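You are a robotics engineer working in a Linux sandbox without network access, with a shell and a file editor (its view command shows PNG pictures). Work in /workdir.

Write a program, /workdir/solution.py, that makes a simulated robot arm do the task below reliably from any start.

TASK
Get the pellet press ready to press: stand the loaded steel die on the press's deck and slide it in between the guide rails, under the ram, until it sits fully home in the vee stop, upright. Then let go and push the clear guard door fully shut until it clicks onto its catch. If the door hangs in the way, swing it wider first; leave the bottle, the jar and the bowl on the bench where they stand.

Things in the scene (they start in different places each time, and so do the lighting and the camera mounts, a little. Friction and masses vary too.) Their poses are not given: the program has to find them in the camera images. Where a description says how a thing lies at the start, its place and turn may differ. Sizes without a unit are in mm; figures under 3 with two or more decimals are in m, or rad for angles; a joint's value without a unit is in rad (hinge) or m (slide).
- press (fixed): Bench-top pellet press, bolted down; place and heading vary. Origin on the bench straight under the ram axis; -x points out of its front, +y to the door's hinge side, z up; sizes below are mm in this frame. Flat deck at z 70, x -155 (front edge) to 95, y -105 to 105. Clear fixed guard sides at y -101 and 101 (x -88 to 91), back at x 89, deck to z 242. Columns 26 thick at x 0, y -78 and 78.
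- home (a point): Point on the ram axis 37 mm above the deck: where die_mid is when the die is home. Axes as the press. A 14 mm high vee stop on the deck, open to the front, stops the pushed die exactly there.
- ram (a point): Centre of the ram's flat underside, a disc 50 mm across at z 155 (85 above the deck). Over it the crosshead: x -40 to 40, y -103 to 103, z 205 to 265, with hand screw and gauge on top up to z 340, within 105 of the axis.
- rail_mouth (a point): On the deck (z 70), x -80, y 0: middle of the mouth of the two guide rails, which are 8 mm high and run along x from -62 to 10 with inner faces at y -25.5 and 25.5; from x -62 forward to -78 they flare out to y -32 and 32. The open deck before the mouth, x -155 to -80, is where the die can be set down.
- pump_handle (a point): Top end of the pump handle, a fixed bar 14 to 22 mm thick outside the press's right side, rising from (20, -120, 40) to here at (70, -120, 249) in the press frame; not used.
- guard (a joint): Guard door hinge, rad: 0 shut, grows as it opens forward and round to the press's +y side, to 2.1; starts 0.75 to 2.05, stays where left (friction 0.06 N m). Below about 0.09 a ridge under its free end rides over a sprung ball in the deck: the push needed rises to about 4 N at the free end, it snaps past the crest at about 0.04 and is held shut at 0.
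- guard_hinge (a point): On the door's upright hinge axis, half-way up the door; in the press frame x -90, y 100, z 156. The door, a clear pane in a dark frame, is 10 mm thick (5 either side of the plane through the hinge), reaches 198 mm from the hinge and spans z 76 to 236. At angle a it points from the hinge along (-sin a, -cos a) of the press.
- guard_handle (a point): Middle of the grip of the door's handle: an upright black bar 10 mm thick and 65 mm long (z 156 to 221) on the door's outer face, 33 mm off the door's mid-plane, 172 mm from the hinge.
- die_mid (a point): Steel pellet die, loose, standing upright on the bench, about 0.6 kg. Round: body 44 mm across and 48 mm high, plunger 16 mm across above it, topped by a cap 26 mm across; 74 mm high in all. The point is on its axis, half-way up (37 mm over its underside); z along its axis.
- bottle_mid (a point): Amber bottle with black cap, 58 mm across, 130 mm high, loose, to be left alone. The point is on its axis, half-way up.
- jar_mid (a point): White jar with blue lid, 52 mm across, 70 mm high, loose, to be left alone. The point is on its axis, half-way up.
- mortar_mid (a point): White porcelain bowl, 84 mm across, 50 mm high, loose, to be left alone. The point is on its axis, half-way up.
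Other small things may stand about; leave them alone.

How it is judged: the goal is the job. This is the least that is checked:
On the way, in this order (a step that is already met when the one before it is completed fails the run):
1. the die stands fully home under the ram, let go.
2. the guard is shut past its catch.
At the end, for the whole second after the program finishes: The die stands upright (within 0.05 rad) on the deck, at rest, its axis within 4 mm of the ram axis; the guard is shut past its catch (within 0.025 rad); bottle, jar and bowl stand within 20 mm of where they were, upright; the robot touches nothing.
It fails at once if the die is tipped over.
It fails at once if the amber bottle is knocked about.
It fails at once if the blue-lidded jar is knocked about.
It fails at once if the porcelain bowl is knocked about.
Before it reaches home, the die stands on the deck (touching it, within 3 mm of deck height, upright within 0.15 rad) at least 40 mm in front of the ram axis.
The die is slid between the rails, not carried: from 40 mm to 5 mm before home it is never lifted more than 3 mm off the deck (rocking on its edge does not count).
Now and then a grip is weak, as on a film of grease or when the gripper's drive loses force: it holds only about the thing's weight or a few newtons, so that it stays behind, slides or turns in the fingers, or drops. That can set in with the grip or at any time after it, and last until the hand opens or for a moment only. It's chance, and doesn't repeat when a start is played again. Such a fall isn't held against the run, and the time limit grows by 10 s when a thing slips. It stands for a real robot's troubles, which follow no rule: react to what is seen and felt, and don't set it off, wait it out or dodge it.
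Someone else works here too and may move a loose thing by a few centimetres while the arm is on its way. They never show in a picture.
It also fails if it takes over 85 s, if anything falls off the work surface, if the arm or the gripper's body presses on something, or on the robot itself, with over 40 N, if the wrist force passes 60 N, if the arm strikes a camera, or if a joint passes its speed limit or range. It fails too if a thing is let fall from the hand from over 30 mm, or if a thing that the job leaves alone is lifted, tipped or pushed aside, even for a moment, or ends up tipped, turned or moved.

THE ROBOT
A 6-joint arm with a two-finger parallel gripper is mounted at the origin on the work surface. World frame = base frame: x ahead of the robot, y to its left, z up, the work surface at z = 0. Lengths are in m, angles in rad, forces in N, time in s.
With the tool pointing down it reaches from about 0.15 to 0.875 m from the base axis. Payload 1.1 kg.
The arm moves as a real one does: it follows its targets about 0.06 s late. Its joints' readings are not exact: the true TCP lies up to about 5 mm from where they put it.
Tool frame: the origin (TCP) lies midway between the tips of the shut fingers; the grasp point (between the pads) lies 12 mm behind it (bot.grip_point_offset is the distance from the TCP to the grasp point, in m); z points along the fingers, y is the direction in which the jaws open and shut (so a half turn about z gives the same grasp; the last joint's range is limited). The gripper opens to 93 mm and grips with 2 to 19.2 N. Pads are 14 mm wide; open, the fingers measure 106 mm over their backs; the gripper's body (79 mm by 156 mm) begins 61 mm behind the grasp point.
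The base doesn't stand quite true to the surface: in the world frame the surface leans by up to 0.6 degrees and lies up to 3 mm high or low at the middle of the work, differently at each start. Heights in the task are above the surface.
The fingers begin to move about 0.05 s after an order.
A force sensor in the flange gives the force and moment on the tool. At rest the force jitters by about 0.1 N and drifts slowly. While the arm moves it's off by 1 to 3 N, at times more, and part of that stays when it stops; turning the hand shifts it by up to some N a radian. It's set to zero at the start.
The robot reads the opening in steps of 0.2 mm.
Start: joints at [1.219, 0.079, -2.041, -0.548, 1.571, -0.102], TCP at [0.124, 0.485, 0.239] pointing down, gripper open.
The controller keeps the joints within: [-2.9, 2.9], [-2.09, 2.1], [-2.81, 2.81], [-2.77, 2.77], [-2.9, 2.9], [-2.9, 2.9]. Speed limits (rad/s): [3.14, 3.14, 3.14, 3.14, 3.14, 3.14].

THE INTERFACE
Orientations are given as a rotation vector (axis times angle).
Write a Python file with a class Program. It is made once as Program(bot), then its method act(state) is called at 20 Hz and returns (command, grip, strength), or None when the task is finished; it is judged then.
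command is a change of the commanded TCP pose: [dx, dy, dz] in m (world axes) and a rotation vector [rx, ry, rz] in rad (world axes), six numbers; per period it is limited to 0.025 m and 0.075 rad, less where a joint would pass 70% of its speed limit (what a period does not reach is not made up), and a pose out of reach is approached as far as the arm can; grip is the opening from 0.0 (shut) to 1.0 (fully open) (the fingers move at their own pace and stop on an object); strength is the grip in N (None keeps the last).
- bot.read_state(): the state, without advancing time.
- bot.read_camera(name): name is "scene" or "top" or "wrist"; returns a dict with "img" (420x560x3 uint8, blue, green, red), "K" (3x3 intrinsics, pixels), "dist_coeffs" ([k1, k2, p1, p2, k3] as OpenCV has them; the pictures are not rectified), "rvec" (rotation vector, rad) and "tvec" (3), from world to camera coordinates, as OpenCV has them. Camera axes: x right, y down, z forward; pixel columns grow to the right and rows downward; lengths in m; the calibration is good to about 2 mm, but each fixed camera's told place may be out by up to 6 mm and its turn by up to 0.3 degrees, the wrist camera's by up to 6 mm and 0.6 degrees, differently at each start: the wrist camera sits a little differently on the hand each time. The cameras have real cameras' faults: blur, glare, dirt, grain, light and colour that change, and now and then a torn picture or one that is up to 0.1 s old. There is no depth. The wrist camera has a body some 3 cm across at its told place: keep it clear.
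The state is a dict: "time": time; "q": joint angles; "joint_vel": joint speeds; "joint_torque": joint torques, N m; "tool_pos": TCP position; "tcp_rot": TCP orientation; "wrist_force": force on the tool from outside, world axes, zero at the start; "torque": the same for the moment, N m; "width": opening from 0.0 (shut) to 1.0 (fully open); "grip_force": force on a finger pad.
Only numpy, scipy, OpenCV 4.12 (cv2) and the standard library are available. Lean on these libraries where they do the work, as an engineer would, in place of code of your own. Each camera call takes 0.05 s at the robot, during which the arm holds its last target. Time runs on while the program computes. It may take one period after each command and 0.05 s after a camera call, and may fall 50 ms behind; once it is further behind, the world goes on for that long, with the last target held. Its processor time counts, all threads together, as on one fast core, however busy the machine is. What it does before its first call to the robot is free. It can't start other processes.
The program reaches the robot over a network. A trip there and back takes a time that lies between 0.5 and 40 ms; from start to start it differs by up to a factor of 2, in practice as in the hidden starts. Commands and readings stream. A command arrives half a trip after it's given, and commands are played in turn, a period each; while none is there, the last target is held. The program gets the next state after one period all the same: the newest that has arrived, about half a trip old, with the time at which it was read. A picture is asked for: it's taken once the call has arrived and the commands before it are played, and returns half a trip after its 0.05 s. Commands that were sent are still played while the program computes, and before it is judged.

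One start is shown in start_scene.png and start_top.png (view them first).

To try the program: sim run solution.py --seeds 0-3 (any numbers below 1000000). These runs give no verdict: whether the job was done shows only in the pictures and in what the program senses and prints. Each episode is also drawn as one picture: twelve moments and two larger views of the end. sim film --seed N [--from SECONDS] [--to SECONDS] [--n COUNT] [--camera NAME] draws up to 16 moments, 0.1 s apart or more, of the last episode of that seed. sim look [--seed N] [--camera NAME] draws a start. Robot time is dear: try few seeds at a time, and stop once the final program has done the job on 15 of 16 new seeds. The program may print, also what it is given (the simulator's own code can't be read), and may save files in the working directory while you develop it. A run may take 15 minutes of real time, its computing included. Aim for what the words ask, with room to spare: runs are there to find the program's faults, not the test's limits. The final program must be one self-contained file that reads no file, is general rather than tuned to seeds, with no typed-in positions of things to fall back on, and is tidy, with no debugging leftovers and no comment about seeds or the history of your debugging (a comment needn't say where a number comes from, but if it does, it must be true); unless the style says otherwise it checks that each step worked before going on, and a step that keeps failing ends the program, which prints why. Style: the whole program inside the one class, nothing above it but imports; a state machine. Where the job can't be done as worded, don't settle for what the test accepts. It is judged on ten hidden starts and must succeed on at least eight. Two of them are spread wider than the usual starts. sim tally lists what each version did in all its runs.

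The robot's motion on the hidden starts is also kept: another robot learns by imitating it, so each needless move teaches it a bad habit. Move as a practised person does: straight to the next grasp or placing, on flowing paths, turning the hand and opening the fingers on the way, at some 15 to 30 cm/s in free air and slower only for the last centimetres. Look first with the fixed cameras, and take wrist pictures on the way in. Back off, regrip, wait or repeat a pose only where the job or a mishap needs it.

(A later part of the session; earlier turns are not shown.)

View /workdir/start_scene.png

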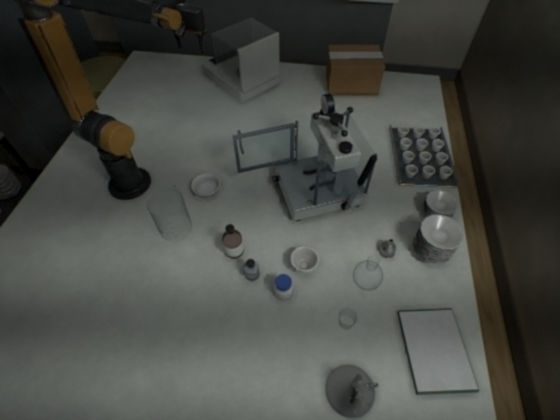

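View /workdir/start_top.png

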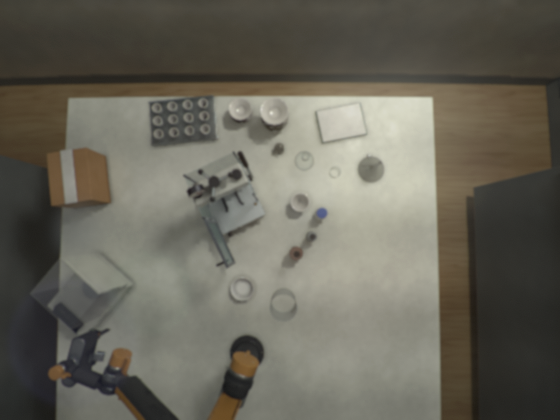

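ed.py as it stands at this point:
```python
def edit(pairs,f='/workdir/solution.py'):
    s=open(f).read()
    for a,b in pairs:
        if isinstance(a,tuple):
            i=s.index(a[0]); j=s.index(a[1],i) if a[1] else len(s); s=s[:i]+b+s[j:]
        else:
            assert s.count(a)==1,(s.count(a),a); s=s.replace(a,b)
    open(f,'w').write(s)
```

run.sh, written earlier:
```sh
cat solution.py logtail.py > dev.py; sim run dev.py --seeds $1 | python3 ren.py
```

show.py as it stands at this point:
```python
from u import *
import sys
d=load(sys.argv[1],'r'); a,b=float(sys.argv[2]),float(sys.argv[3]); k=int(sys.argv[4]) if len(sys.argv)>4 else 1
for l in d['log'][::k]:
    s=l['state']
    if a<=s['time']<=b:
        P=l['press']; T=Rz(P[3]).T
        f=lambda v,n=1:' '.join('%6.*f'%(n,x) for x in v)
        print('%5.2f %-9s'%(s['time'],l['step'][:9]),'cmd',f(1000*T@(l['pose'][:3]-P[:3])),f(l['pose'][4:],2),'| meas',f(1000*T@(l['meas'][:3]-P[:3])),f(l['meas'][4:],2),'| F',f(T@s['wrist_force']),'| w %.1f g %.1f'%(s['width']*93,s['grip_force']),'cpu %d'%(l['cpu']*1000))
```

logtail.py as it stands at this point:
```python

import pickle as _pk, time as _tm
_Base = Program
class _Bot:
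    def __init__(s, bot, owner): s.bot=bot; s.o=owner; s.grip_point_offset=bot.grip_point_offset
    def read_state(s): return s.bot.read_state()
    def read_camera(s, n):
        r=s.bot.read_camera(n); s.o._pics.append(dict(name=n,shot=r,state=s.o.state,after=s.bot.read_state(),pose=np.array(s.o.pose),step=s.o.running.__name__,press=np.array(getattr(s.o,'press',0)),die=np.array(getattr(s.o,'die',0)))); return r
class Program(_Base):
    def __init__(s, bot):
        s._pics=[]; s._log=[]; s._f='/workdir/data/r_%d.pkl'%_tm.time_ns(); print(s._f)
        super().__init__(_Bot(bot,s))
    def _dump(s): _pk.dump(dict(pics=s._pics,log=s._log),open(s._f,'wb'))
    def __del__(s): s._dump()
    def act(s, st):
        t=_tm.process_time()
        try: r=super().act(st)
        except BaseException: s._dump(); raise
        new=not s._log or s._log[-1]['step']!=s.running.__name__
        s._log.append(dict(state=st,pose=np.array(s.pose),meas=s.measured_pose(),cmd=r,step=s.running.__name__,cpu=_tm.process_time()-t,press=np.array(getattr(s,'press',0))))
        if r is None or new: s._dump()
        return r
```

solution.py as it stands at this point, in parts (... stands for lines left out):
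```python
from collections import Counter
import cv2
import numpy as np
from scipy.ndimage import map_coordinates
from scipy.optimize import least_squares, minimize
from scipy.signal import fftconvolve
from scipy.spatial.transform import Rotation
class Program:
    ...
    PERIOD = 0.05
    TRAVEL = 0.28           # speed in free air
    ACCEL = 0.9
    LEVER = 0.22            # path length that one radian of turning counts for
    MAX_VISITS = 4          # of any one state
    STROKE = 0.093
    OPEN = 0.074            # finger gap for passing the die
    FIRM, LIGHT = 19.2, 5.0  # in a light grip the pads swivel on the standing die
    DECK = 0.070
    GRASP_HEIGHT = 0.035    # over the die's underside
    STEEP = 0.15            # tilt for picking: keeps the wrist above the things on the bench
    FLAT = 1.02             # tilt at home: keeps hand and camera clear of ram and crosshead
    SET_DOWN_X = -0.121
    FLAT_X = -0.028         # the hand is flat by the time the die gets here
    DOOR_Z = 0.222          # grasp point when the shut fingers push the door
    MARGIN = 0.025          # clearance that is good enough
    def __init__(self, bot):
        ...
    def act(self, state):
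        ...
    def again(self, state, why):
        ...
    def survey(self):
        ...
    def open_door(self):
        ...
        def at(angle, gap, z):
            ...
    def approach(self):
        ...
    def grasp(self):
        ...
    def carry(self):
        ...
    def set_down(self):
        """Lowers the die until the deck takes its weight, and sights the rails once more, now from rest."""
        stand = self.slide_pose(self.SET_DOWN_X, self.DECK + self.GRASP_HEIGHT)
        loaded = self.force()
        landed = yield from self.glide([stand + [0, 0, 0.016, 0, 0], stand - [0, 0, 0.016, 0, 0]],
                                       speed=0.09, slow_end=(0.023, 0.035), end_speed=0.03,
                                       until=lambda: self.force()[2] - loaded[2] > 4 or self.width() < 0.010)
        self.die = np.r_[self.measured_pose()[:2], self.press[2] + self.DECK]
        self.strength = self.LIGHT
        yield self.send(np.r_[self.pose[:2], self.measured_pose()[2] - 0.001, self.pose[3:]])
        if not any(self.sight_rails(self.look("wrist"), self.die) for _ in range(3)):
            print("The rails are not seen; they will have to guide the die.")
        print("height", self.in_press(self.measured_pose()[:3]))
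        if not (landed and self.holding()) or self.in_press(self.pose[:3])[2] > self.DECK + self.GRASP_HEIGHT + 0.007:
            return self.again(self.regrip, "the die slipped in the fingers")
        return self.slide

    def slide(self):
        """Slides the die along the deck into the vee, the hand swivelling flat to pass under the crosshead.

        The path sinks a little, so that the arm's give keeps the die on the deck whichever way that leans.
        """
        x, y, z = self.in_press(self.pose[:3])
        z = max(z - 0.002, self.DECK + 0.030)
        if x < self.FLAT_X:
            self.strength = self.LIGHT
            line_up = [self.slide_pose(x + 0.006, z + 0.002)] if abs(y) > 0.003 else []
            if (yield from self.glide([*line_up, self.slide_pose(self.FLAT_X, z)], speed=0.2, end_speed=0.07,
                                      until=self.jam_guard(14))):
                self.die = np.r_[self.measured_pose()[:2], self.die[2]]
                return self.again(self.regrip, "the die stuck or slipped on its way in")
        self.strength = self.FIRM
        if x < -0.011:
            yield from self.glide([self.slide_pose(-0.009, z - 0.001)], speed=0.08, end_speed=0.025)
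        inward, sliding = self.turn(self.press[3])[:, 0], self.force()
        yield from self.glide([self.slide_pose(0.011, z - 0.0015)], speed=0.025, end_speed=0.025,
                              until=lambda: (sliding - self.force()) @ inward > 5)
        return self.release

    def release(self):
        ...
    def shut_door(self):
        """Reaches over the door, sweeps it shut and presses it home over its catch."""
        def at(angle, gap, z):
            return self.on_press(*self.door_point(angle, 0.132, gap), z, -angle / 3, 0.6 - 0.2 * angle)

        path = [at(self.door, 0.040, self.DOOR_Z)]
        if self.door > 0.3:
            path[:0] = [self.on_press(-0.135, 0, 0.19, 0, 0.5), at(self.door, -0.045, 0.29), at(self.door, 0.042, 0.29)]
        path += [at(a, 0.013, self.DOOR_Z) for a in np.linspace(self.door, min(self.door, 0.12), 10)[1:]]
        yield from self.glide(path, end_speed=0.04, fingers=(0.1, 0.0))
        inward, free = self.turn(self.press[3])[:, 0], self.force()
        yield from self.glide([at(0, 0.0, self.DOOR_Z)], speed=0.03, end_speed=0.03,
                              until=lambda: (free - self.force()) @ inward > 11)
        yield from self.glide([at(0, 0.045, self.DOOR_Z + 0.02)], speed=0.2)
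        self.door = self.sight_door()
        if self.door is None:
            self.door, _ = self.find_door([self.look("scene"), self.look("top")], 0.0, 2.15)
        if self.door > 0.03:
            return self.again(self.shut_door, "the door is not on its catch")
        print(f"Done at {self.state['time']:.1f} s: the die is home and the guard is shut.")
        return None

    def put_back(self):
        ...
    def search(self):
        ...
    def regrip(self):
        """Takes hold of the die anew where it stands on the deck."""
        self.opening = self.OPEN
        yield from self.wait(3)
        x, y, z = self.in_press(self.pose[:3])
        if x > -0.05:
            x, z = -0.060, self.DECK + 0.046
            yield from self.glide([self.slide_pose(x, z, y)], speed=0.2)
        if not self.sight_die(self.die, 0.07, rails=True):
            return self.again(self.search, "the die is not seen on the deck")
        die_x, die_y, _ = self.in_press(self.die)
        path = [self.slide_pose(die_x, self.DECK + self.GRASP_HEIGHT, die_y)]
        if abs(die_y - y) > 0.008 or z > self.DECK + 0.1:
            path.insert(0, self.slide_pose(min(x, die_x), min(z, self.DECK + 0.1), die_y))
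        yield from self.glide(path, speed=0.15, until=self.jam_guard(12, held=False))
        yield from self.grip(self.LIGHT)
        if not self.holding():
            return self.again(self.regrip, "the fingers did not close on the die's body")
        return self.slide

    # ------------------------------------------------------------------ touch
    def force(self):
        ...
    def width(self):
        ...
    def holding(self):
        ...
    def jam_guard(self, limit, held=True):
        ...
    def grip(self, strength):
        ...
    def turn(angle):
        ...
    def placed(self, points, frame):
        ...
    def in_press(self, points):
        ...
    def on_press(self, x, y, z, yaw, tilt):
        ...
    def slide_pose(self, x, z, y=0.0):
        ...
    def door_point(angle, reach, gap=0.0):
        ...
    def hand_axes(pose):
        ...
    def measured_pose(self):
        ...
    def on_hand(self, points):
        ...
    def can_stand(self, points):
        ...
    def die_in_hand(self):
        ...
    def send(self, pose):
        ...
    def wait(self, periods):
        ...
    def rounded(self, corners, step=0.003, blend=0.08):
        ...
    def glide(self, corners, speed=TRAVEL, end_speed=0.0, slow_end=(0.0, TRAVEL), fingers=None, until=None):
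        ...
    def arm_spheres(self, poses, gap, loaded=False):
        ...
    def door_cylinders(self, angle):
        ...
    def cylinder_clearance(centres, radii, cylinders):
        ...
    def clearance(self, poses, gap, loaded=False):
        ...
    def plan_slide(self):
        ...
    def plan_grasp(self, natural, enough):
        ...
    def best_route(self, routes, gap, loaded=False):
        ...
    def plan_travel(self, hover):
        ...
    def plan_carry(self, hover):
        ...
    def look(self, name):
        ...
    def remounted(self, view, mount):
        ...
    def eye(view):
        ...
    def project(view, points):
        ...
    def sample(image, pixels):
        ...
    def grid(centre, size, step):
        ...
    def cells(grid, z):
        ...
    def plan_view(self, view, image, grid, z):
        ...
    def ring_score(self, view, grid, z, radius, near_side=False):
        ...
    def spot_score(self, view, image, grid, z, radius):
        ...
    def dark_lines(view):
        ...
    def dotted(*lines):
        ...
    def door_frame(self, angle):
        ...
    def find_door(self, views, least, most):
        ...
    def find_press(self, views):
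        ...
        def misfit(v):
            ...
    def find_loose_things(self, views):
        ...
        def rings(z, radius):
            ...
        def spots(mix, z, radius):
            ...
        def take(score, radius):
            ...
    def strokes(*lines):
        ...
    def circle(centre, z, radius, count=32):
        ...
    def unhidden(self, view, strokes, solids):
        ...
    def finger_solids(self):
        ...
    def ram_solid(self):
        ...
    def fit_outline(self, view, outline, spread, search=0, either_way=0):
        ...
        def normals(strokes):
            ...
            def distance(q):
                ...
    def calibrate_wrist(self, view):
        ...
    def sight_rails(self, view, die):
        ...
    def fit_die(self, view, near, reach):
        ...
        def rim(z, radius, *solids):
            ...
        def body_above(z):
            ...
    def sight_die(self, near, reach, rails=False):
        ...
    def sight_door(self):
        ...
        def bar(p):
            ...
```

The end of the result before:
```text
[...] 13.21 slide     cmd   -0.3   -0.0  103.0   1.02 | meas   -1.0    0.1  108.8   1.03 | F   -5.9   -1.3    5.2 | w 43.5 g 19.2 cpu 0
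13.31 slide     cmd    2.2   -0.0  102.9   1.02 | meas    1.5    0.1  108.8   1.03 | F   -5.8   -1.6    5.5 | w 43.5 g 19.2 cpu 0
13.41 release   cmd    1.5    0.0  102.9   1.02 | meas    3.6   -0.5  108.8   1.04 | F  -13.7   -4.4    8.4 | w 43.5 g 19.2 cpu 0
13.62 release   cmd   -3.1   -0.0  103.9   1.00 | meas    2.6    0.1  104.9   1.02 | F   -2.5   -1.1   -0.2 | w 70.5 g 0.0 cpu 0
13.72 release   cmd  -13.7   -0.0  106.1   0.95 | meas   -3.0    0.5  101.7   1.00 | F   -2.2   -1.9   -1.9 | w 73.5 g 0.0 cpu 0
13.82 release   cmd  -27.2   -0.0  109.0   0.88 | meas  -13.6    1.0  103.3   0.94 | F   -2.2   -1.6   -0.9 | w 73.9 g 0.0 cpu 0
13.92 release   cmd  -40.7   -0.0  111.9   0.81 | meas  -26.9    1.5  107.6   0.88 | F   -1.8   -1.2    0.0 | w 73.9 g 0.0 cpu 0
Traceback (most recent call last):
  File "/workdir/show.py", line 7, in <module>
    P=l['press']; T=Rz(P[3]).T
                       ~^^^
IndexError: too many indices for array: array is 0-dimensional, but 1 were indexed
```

```bash
cd /workdir; cat > e4.py <<'E'
from ed import edit
edit([
("self.measured_pose()[2] - 0.001, self.pose[3:]])","self.measured_pose()[2] - 0.003, self.pose[3:]])"),
("self.DECK + self.GRASP_HEIGHT + 0.007:","self.DECK + self.GRASP_HEIGHT + 0.005:"),
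("z = max(z - 0.002, self.DECK + 0.030)","z = max(z, self.DECK + 0.029)"),
("self.slide_pose(x + 0.006, z + 0.002)","self.slide_pose(x + 0.006, z)"),
("self.slide_pose(-0.009, z - 0.001)","self.slide_pose(-0.008, z)"),
("self.slide_pose(0.011, z - 0.0015)], speed=0.025, end_speed=0.025","self.slide_pose(0.011, z)], speed=0.022, end_speed=0.022"),
("The path sinks a little, so that the arm's give keeps the die on the deck whichever way that leans.","The hand is held a little low, so that the arm's give keeps the die on the deck whichever way that leans."),
("path = [self.slide_pose(die_x, self.DECK + self.GRASP_HEIGHT, die_y)]","path = [self.slide_pose(die_x, self.DECK + self.GRASP_HEIGHT, die_y)]"),
("""            return self.again(self.regrip, "the fingers did not close on the die's body")
        return self.slide
""","""            return self.again(self.regrip, "the fingers did not close on the die's body")
        yield self.send(self.pose - [0, 0, 0.002, 0, 0])
        return self.slide
"""),
(("        inward, free = self.turn","        yield from self.glide([at(0, 0.045"),"""        inward, free, pushes = self.turn(self.press[3])[:, 0], self.force(), [0.0]

        def clicked():
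            pushes.append((free - self.force()) @ inward)
            return pushes[-1] > 14 or (max(pushes) > 3.5 and pushes[-1] < 0.3 * max(pushes))

        yield from self.glide([at(0, 0.004, self.DOOR_Z)], speed=0.035, end_speed=0.03, until=clicked)
        if pushes[-1] < 4:
            yield from self.glide([at(0, 0.004, self.DOOR_Z)], speed=0.02, until=lambda: (free - self.force()) @ inward > 3)
"""),
("presses it home over its catch.","pushes it over its catch until it clicks and meets its stop."),
])
E
python3 e4.py; sed -i "s/P=l\['press'\];/P=l['press'] if l['press'].ndim else d['log'][3]['press'];/" show.py; sed -i '1i np=None' /dev/null; sed -i 's/^import pickle as _pk, time as _tm/&\nnp.set_printoptions(precision=4,suppress=True)/' logtail.py; time sh run.sh 0,1,3,7,9,13,14,23
```

```text
seed 0: ran (16.52 s, 0.24 s of it while the program computed)
  peaks (forces smoothed over 0.04 s; joint_speed as a share of its limit): {'wrist_N': 11.52, 'joint_speed': 0.41}
  printed:
    mount [ 0.002   0.003  -0.0001 -0.0063] 0.7878787878787878
    grasp room 0.025 yaw 0.9
    route 0 room 0.044
    ring 1.901556
    die [-0.003  -0.0024 -0.0015] 0.7142857142857143
    grasp room 0.028 yaw 0.9
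    route 3 room 0.021
    rails [-0.0069 -0.0045 -0.0023  0.0105] 0.8625
    rails [-0.0002 -0.0006  0.0001 -0.0043] 0.8441558441558441
    height [-0.1186  0.0009  0.1078]
    door now 1.856763456424206 1.8067634564242057 0.23459387
    rails [ 0.0013 -0.0001 -0.0003  0.0046] 0.8484848484848485
    ring 1.1426935
    die [-0.033  -0.0041  0.0076] 0.29347826086956524
    rails [-0.0003 -0.     -0.0003 -0.0008] 0.835820895522388
    ring 1.0736752
    die [0.0006 0.0001 0.0001] 0.532258064516129
    home offset [-0.0003  0.0002  0.0701]
    door [-0.005  0.001] 0.775
    Done at 15.2 s: the die is home and the guard is shut.
seed 1: ran (18.3 s, 0.28 s of it while the program computed)
  peaks (forces smoothed over 0.04 s; joint_speed as a share of its limit): {'wrist_N': 11.84, 'joint_speed': 0.39}
  printed:
    mount [-0.0037  0.0017  0.0001 -0.0017] 1.0
    grasp room 0.023 yaw 0.8
    route 0 room 0.042
    ring 1.6638646
    die [-0.0019  0.0022  0.0024] 0.7391304347826086
    grasp room 0.026 yaw 0.8
    route 2 room 0.023
    rails [-0.0034 -0.0033  0.     -0.0012] 0.9113924050632911
    rails [ 0.0001 -0.0006 -0.0001 -0.0039] 0.84
    height [-0.1193 -0.0005  0.1074]
    door now 1.8244545942282526 1.8044545942282524 0.19174193
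    rails [ 0.0015  0.0002 -0.0004  0.0011] 0.8656716417910447
    ring 1.1956189
    die [ 0.0008 -0.0001  0.0001] 0.5238095238095238
    home offset [-0.0008  0.0001  0.0701]
    door [-0.0034  0.0022] 0.7
    Done at 16.9 s: the die is home and the guard is shut.
seed 3: ran (18.27 s, 0.32 s of it while the program computed)
  peaks (forces smoothed over 0.04 s; joint_speed as a share of its limit): {'wrist_N': 10.99, 'joint_speed': 0.59}; upsets: ['die was moved 25 mm at 3.1 s']
  printed:
    mount [ 0.0004 -0.0003 -0.002  -0.0013] 0.803030303030303
    grasp room 0.029 yaw 0.5
    route 4 room 0.029
    ring 1.8979338
    die [-0.0147  0.0241 -0.0048] 0.8309859154929577
    grasp room 0.013 yaw 1.5
    route 2 room 0.013
    rails [-0.0014  0.0075 -0.0043  0.009 ] 0.8947368421052632
    rails [ 0.0002 -0.0008  0.0002 -0.0025] 0.8904109589041096
    height [-0.1185  0.0001  0.105 ]
    door now 1.6301671219614506 1.6601671219614504 0.20448507
    rails [0.0014 0.0002 0.0001 0.0032] 0.9701492537313433
    ring 1.1737366
    die [-0.0403 -0.0093 -0.    ] 0.34831460674157305
    rails [-0.0007 -0.0002  0.0003 -0.001 ] 0.9402985074626866
    ring 1.1194079
    die [-0.0411 -0.0109  0.0001] 0.2696629213483146
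    home offset [-0.0006  0.0002  0.0696]
    14.5 s: the die is not seen at home; going to regrip.
    rails [ 0.0003 -0.0001  0.0004  0.0026] 0.9117647058823529
    ring 1.4128499
    die [-0.0447 -0.012   0.0001] 0.33707865168539325
    rails [0.     0.     0.     0.0005] 0.9402985074626866
    ring 1.3645029
    die [-0.0454 -0.0106  0.    ] 0.29545454545454547
    14.8 s: the die is not seen on the deck; going to search.
    ring 0.44624442
    die [-0.0262 -0.1373  0.    ] 0.0
    ring 0.42279628
    die [-0.0262 -0.1373  0.    ] 0.0
    ring 0.74853635
    die [-0.0905  0.0395  0.    ] 0.22535211267605634
    ring 0.716783
    die [-0.0908  0.0398  0.    ] 0.19718309859154928
    16.0 s: no upright die is seen; going to search.
    ring 0.43264204
    die [-0.0262 -0.1373  0.    ] 0.0
    ring 0.41508824
    die [-0.0833  0.1117  0.    ] 0.0
    ring 0.72745126
    die [-0.0899  0.0403  0.    ] 0.16901408450704225
    ring 0.77436656
    die [-0.0893  0.04    0.    ] 0.22535211267605634
    16.3 s: no upright die is seen; going to search.
    ring 0.40809864
    die [-0.0262 -0.1373  0.    ] 0.0
    ring 0.42486018
    die [-0.0262 -0.1373  0.    ] 0.0
    ring 0.7832972
    die [-0.0902  0.0398  0.    ] 0.23943661971830985
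    ring 0.7833383
    die [-0.0897  0.0401  0.    ] 0.22535211267605634
    Giving up: no upright die is seen.
seed 7: ran (16.82 s, 0.3 s of it while the program computed)
  peaks (forces smoothed over 0.04 s; joint_speed as a share of its limit): {'wrist_N': 10.5, 'joint_speed': 0.41}
  printed:
    mount [-0.0015  0.0001 -0.001  -0.0054] 1.0
    grasp room 0.058 yaw 0.0
    route 0 room 0.037
    ring 2.0214767
    die [-0.0017  0.0013  0.0001] 0.9285714285714286
    grasp room 0.06 yaw 0.0
    route 2 room 0.022
    rails [-0.0041  0.002  -0.0015  0.0139] 0.9736842105263158
    rails [ 0.     -0.0003  0.0004 -0.0026] 0.9733333333333334
    height [-0.1189  0.0003  0.1089]
    door now 1.7177748171673677 1.6977748171673674 0.2530222
    rails [ 0.0013 -0.0005  0.0003 -0.0018] 1.0
    ring 1.188157
    die [ 0.0008 -0.0003  0.0001] 0.6129032258064516
    home offset [-0.0005  0.0003  0.0701]
    door [0.0006 0.001 ] 0.85
    Done at 15.5 s: the die is home and the guard is shut.
seed 9: ran (14.92 s, 0.26 s of it while the program computed)
  peaks (forces smoothed over 0.04 s; joint_speed as a share of its limit): {'wrist_N': 15.27, 'joint_speed': 0.54}; upsets: ['die was moved 22 mm at 3.4 s']
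  printed:
    mount [ 0.003  -0.0003 -0.0014  0.0029] 0.9545454545454546
    grasp room 0.025 yaw 0.7
    route 0 room 0.023
    ring 1.8821937
    die [-0.0212 -0.0154 -0.002 ] 0.7681159420289855
    grasp room 0.048 yaw 0.7
    route 7 room 0.024
    rails [-0.0048 -0.0071 -0.0007  0.0021] 0.4189189189189189
    rails [-0.0066 -0.0066  0.0009  0.0125] 0.6060606060606061
    height [-0.1102  0.0046  0.1001]
    door now 1.6979075063256517 1.6779075063256514 0.19013861
    rails [ 0.0008  0.0011 -0.0036  0.0167] 0.5522388059701493
    ring 0.9867153
    die [ 0.0032  0.0015 -0.    ] 0.3442622950819672
    rails [-0.0005 -0.0001 -0.0038 -0.0108] 0.8208955223880597
    ring 1.0439701
    die [0.0047 0.0021 0.    ] 0.36065573770491804
    home offset [-0.0006 -0.0008  0.0774]
    11.1 s: the die is not seen at home; going to regrip.
    rails [-0.0005 -0.0009  0.0005  0.0004] 0.6764705882352942
    ring 0.9739684
    die [-0.06   -0.0174  0.0053] 0.25675675675675674
    rails [ 0.     -0.0002 -0.0004 -0.0028] 0.6865671641791045
    ring 0.99313754
    die [-0.022  -0.0095  0.    ] 0.15294117647058825
    11.3 s: the die is not seen on the deck; going to search.
    ring 0.47627068
    die [-0.0008 -0.1388  0.    ] 0.0
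    ring 0.46437567
    die [-0.0008 -0.1388  0.    ] 0.0
    ring 1.0211607
    die [-0.0913  0.0346  0.    ] 0.37362637362637363
    ring 0.98955274
    die [-0.0922  0.0374 -0.    ] 0.3146067415730337
    12.5 s: no upright die is seen; going to search.
    ring 0.46003562
    die [-0.0008 -0.1388  0.    ] 0.0
    ring 0.46575904
    die [-0.0008 -0.1388  0.    ] 0.0
    ring 0.78745306
    die [-0.0913  0.0359 -0.    ] 0.4
    ring 0.84381807
    die [-0.0912  0.0356 -0.    ] 0.4714285714285714
    rails [ 0.0025  0.001  -0.0013 -0.0015] 0.5308641975308642
    ring 0.8754978
    die [-0.0003  0.0008 -0.    ] 0.3
    rails [-0.0001 -0.0002 -0.0004 -0.0006] 0.5769230769230769
    ring 0.89419067
    die [-0.0004  0.0013 -0.    ] 0.2857142857142857
    13.2 s: the die is not seen on the deck; going to search.
    ring 0.47099364
    die [-0.1103 -0.0053  0.    ] 0.0
    ring 0.45751432
    die [-0.1103 -0.0053  0.    ] 0.0
    ring 0.8740271
    die [-0.0012  0.0001  0.    ] 0.2714285714285714
    ring 0.88369006
    die [-0.0001  0.0011 -0.    ] 0.3142857142857143
    Giving up: no upright die is seen.
seed 13: ran (17.5 s, 0.12 s of it while the program computed)
  peaks (forces smoothed over 0.04 s; joint_speed as a share of its limit): {'wrist_N': 13.05, 'joint_speed': 0.41}; upsets: ['die was moved 32 mm at 2.9 s']
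  printed:
    mount [ 0.0038  0.     -0.0026  0.0061] 0.9393939393939394
    grasp room 0.053 yaw 0.0
    route 4 room 0.036
    ring 1.8696084
    die [-0.0198 -0.0314 -0.0024] 0.8028169014084507
    grasp room 0.049 yaw 0.0
    route 2 room 0.022
    rails [-0.0041 -0.0027 -0.004   0.0092] 0.7763157894736842
    rails [-0.0004 -0.0005  0.0008 -0.0008] 0.7971014492753623
    height [-0.1183  0.0005  0.1064]
    door now 1.770956865568245 1.6809568655682448 0.25838
    rails [ 0.0012 -0.0006 -0.0001  0.0006] 0.8805970149253731
    ring 1.2078512
    die [ 0.0001 -0.0002  0.0012] 0.6923076923076923
    home offset [-0.001   0.0005  0.0712]
    door [0.0008 0.0024] 0.7
    Done at 16.1 s: the die is home and the guard is shut.
seed 14: ran (18.37 s, 0.33 s of it while the program computed)
  peaks (forces smoothed over 0.04 s; joint_speed as a share of its limit): {'wrist_N': 14.35, 'joint_speed': 0.38}
  printed:
    mount [ 0.0018  0.0022  0.     -0.0023] 0.9848484848484849
    grasp room 0.007 yaw -0.9
    route 0 room 0.034
    ring 2.0698304
    die [ 0.0017 -0.0057  0.0014] 0.8714285714285714
    grasp room 0.01 yaw -0.9
    route 7 room 0.023
    rails [ 0.0011 -0.004  -0.0022  0.0165] 0.8607594936708861
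    rails [-0.0001 -0.0006  0.0002 -0.0021] 0.92
    height [-0.119   0.0001  0.1078]
    door now 1.8655507040174777 1.7955507040174774 0.18679595
    rails [0.0013 0.0005 0.0003 0.0034] 0.8805970149253731
    ring 0.89718443
    die [0.0004 0.0003 0.    ] 0.5737704918032787
    home offset [-0.0009  0.0002  0.07  ]
    door [-0.0006 -0.0081] 0.5
    door [-0.002  -0.0083] 0.5
    Done at 16.9 s: the die is home and the guard is shut.
seed 23: ran (15.84 s, 0.35 s of it while the program computed)
  peaks (forces smoothed over 0.04 s; joint_speed as a share of its limit): {'wrist_N': 12.62, 'joint_speed': 0.58}; upsets: ['die was moved 27 mm at 3.4 s']
  printed:
    mount [ 0.0013  0.002  -0.0044  0.0067] 0.9242424242424242
    grasp room 0.029 yaw 1.8
    route 2 room 0.045
    ring 1.5381681
    die [ 0.0219  0.0138 -0.0029] 0.6857142857142857
    grasp room 0.019 yaw 1.8
    route 6 room 0.017
    rails [-0.0045  0.0039 -0.0045  0.0246] 0.9102564102564102
    rails [ 0.0001 -0.0009  0.0007 -0.0063] 0.9117647058823529
    height [-0.1183  0.0007  0.104 ]
    door now 1.648840548756616 1.5988405487566157 0.21675539
    rails [ 0.0012 -0.0007  0.0007 -0.0001] 1.0
    ring 1.0371766
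    die [-0.0408  0.0001 -0.0009] 0.29545454545454547
    rails [-0.0004 -0.      0.0001 -0.0008] 1.0
    ring 1.0949548
    die [-0.0417 -0.0003 -0.0001] 0.2777777777777778
    home offset [-0.0008  0.0007  0.0693]
    12.2 s: the die is not seen at home; going to regrip.
    rails [ 0.0005 -0.0007  0.0009 -0.0001] 0.9565217391304348
    ring 1.2142231
    die [-0.0458 -0.0002 -0.0007] 0.25287356321839083
    rails [-0.     -0.     -0.0001 -0.0005] 0.9852941176470589
    ring 1.204184
    die [-0.0461 -0.0001  0.    ] 0.3103448275862069
    12.5 s: the die is not seen on the deck; going to search.
    ring 0.3974971
    die [-0.0547  0.1403  0.    ] 0.0
    ring 0.40699947
    die [-0.0547  0.1403  0.    ] 0.0
    ring 0.7434944
    die [-0.0616  0.0376 -0.    ] 0.24285714285714285
    ring 0.7544809
    die [-0.0616  0.0376  0.    ] 0.18309859154929578
    13.7 s: no upright die is seen; going to search.
    ring 0.38956976
    die [-0.0563  0.1403  0.    ] 0.0
    ring 0.39224094
    die [-0.0563  0.1403  0.    ] 0.0
    ring 0.68202895
    die [-0.0644  0.0377  0.    ] 0.25
    ring 0.693337
    die [-0.0637  0.0375  0.    ] 0.2638888888888889
    14.0 s: no upright die is seen; going to search.
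    ring 0.39322236
    die [-0.0563  0.1403  0.    ] 0.0
    ring 0.3982926
    die [-0.0563  0.1403  0.    ] 0.0
    ring 0.7067393
    die [-0.0639  0.0374 -0.    ] 0.2361111111111111
    ring 0.7035591
    die [-0.0639  0.0375  0.    ] 0.20833333333333334
    Giving up: no upright die is seen.
seed 0 drawn, picture: /workdir/pics/film_36_0.png
seed 1 drawn, picture: /workdir/pics/film_36_1.png
seed 3 drawn, picture: /workdir/pics/film_36_3.png
seed 7 drawn, picture: /workdir/pics/film_36_7.png
seed 9 drawn, picture: /workdir/pics/film_36_9.png
seed 13 drawn, picture: /workdir/pics/film_36_13.png
seed 14 drawn, picture: /workdir/pics/film_36_14.png
seed 23 drawn, picture: /workdir/pics/film_36_23.png
8 run
sed: couldn't edit /dev/null: not a regular file

real	2m0.668s
user	0m0.129s
sys	0m0.056s
```

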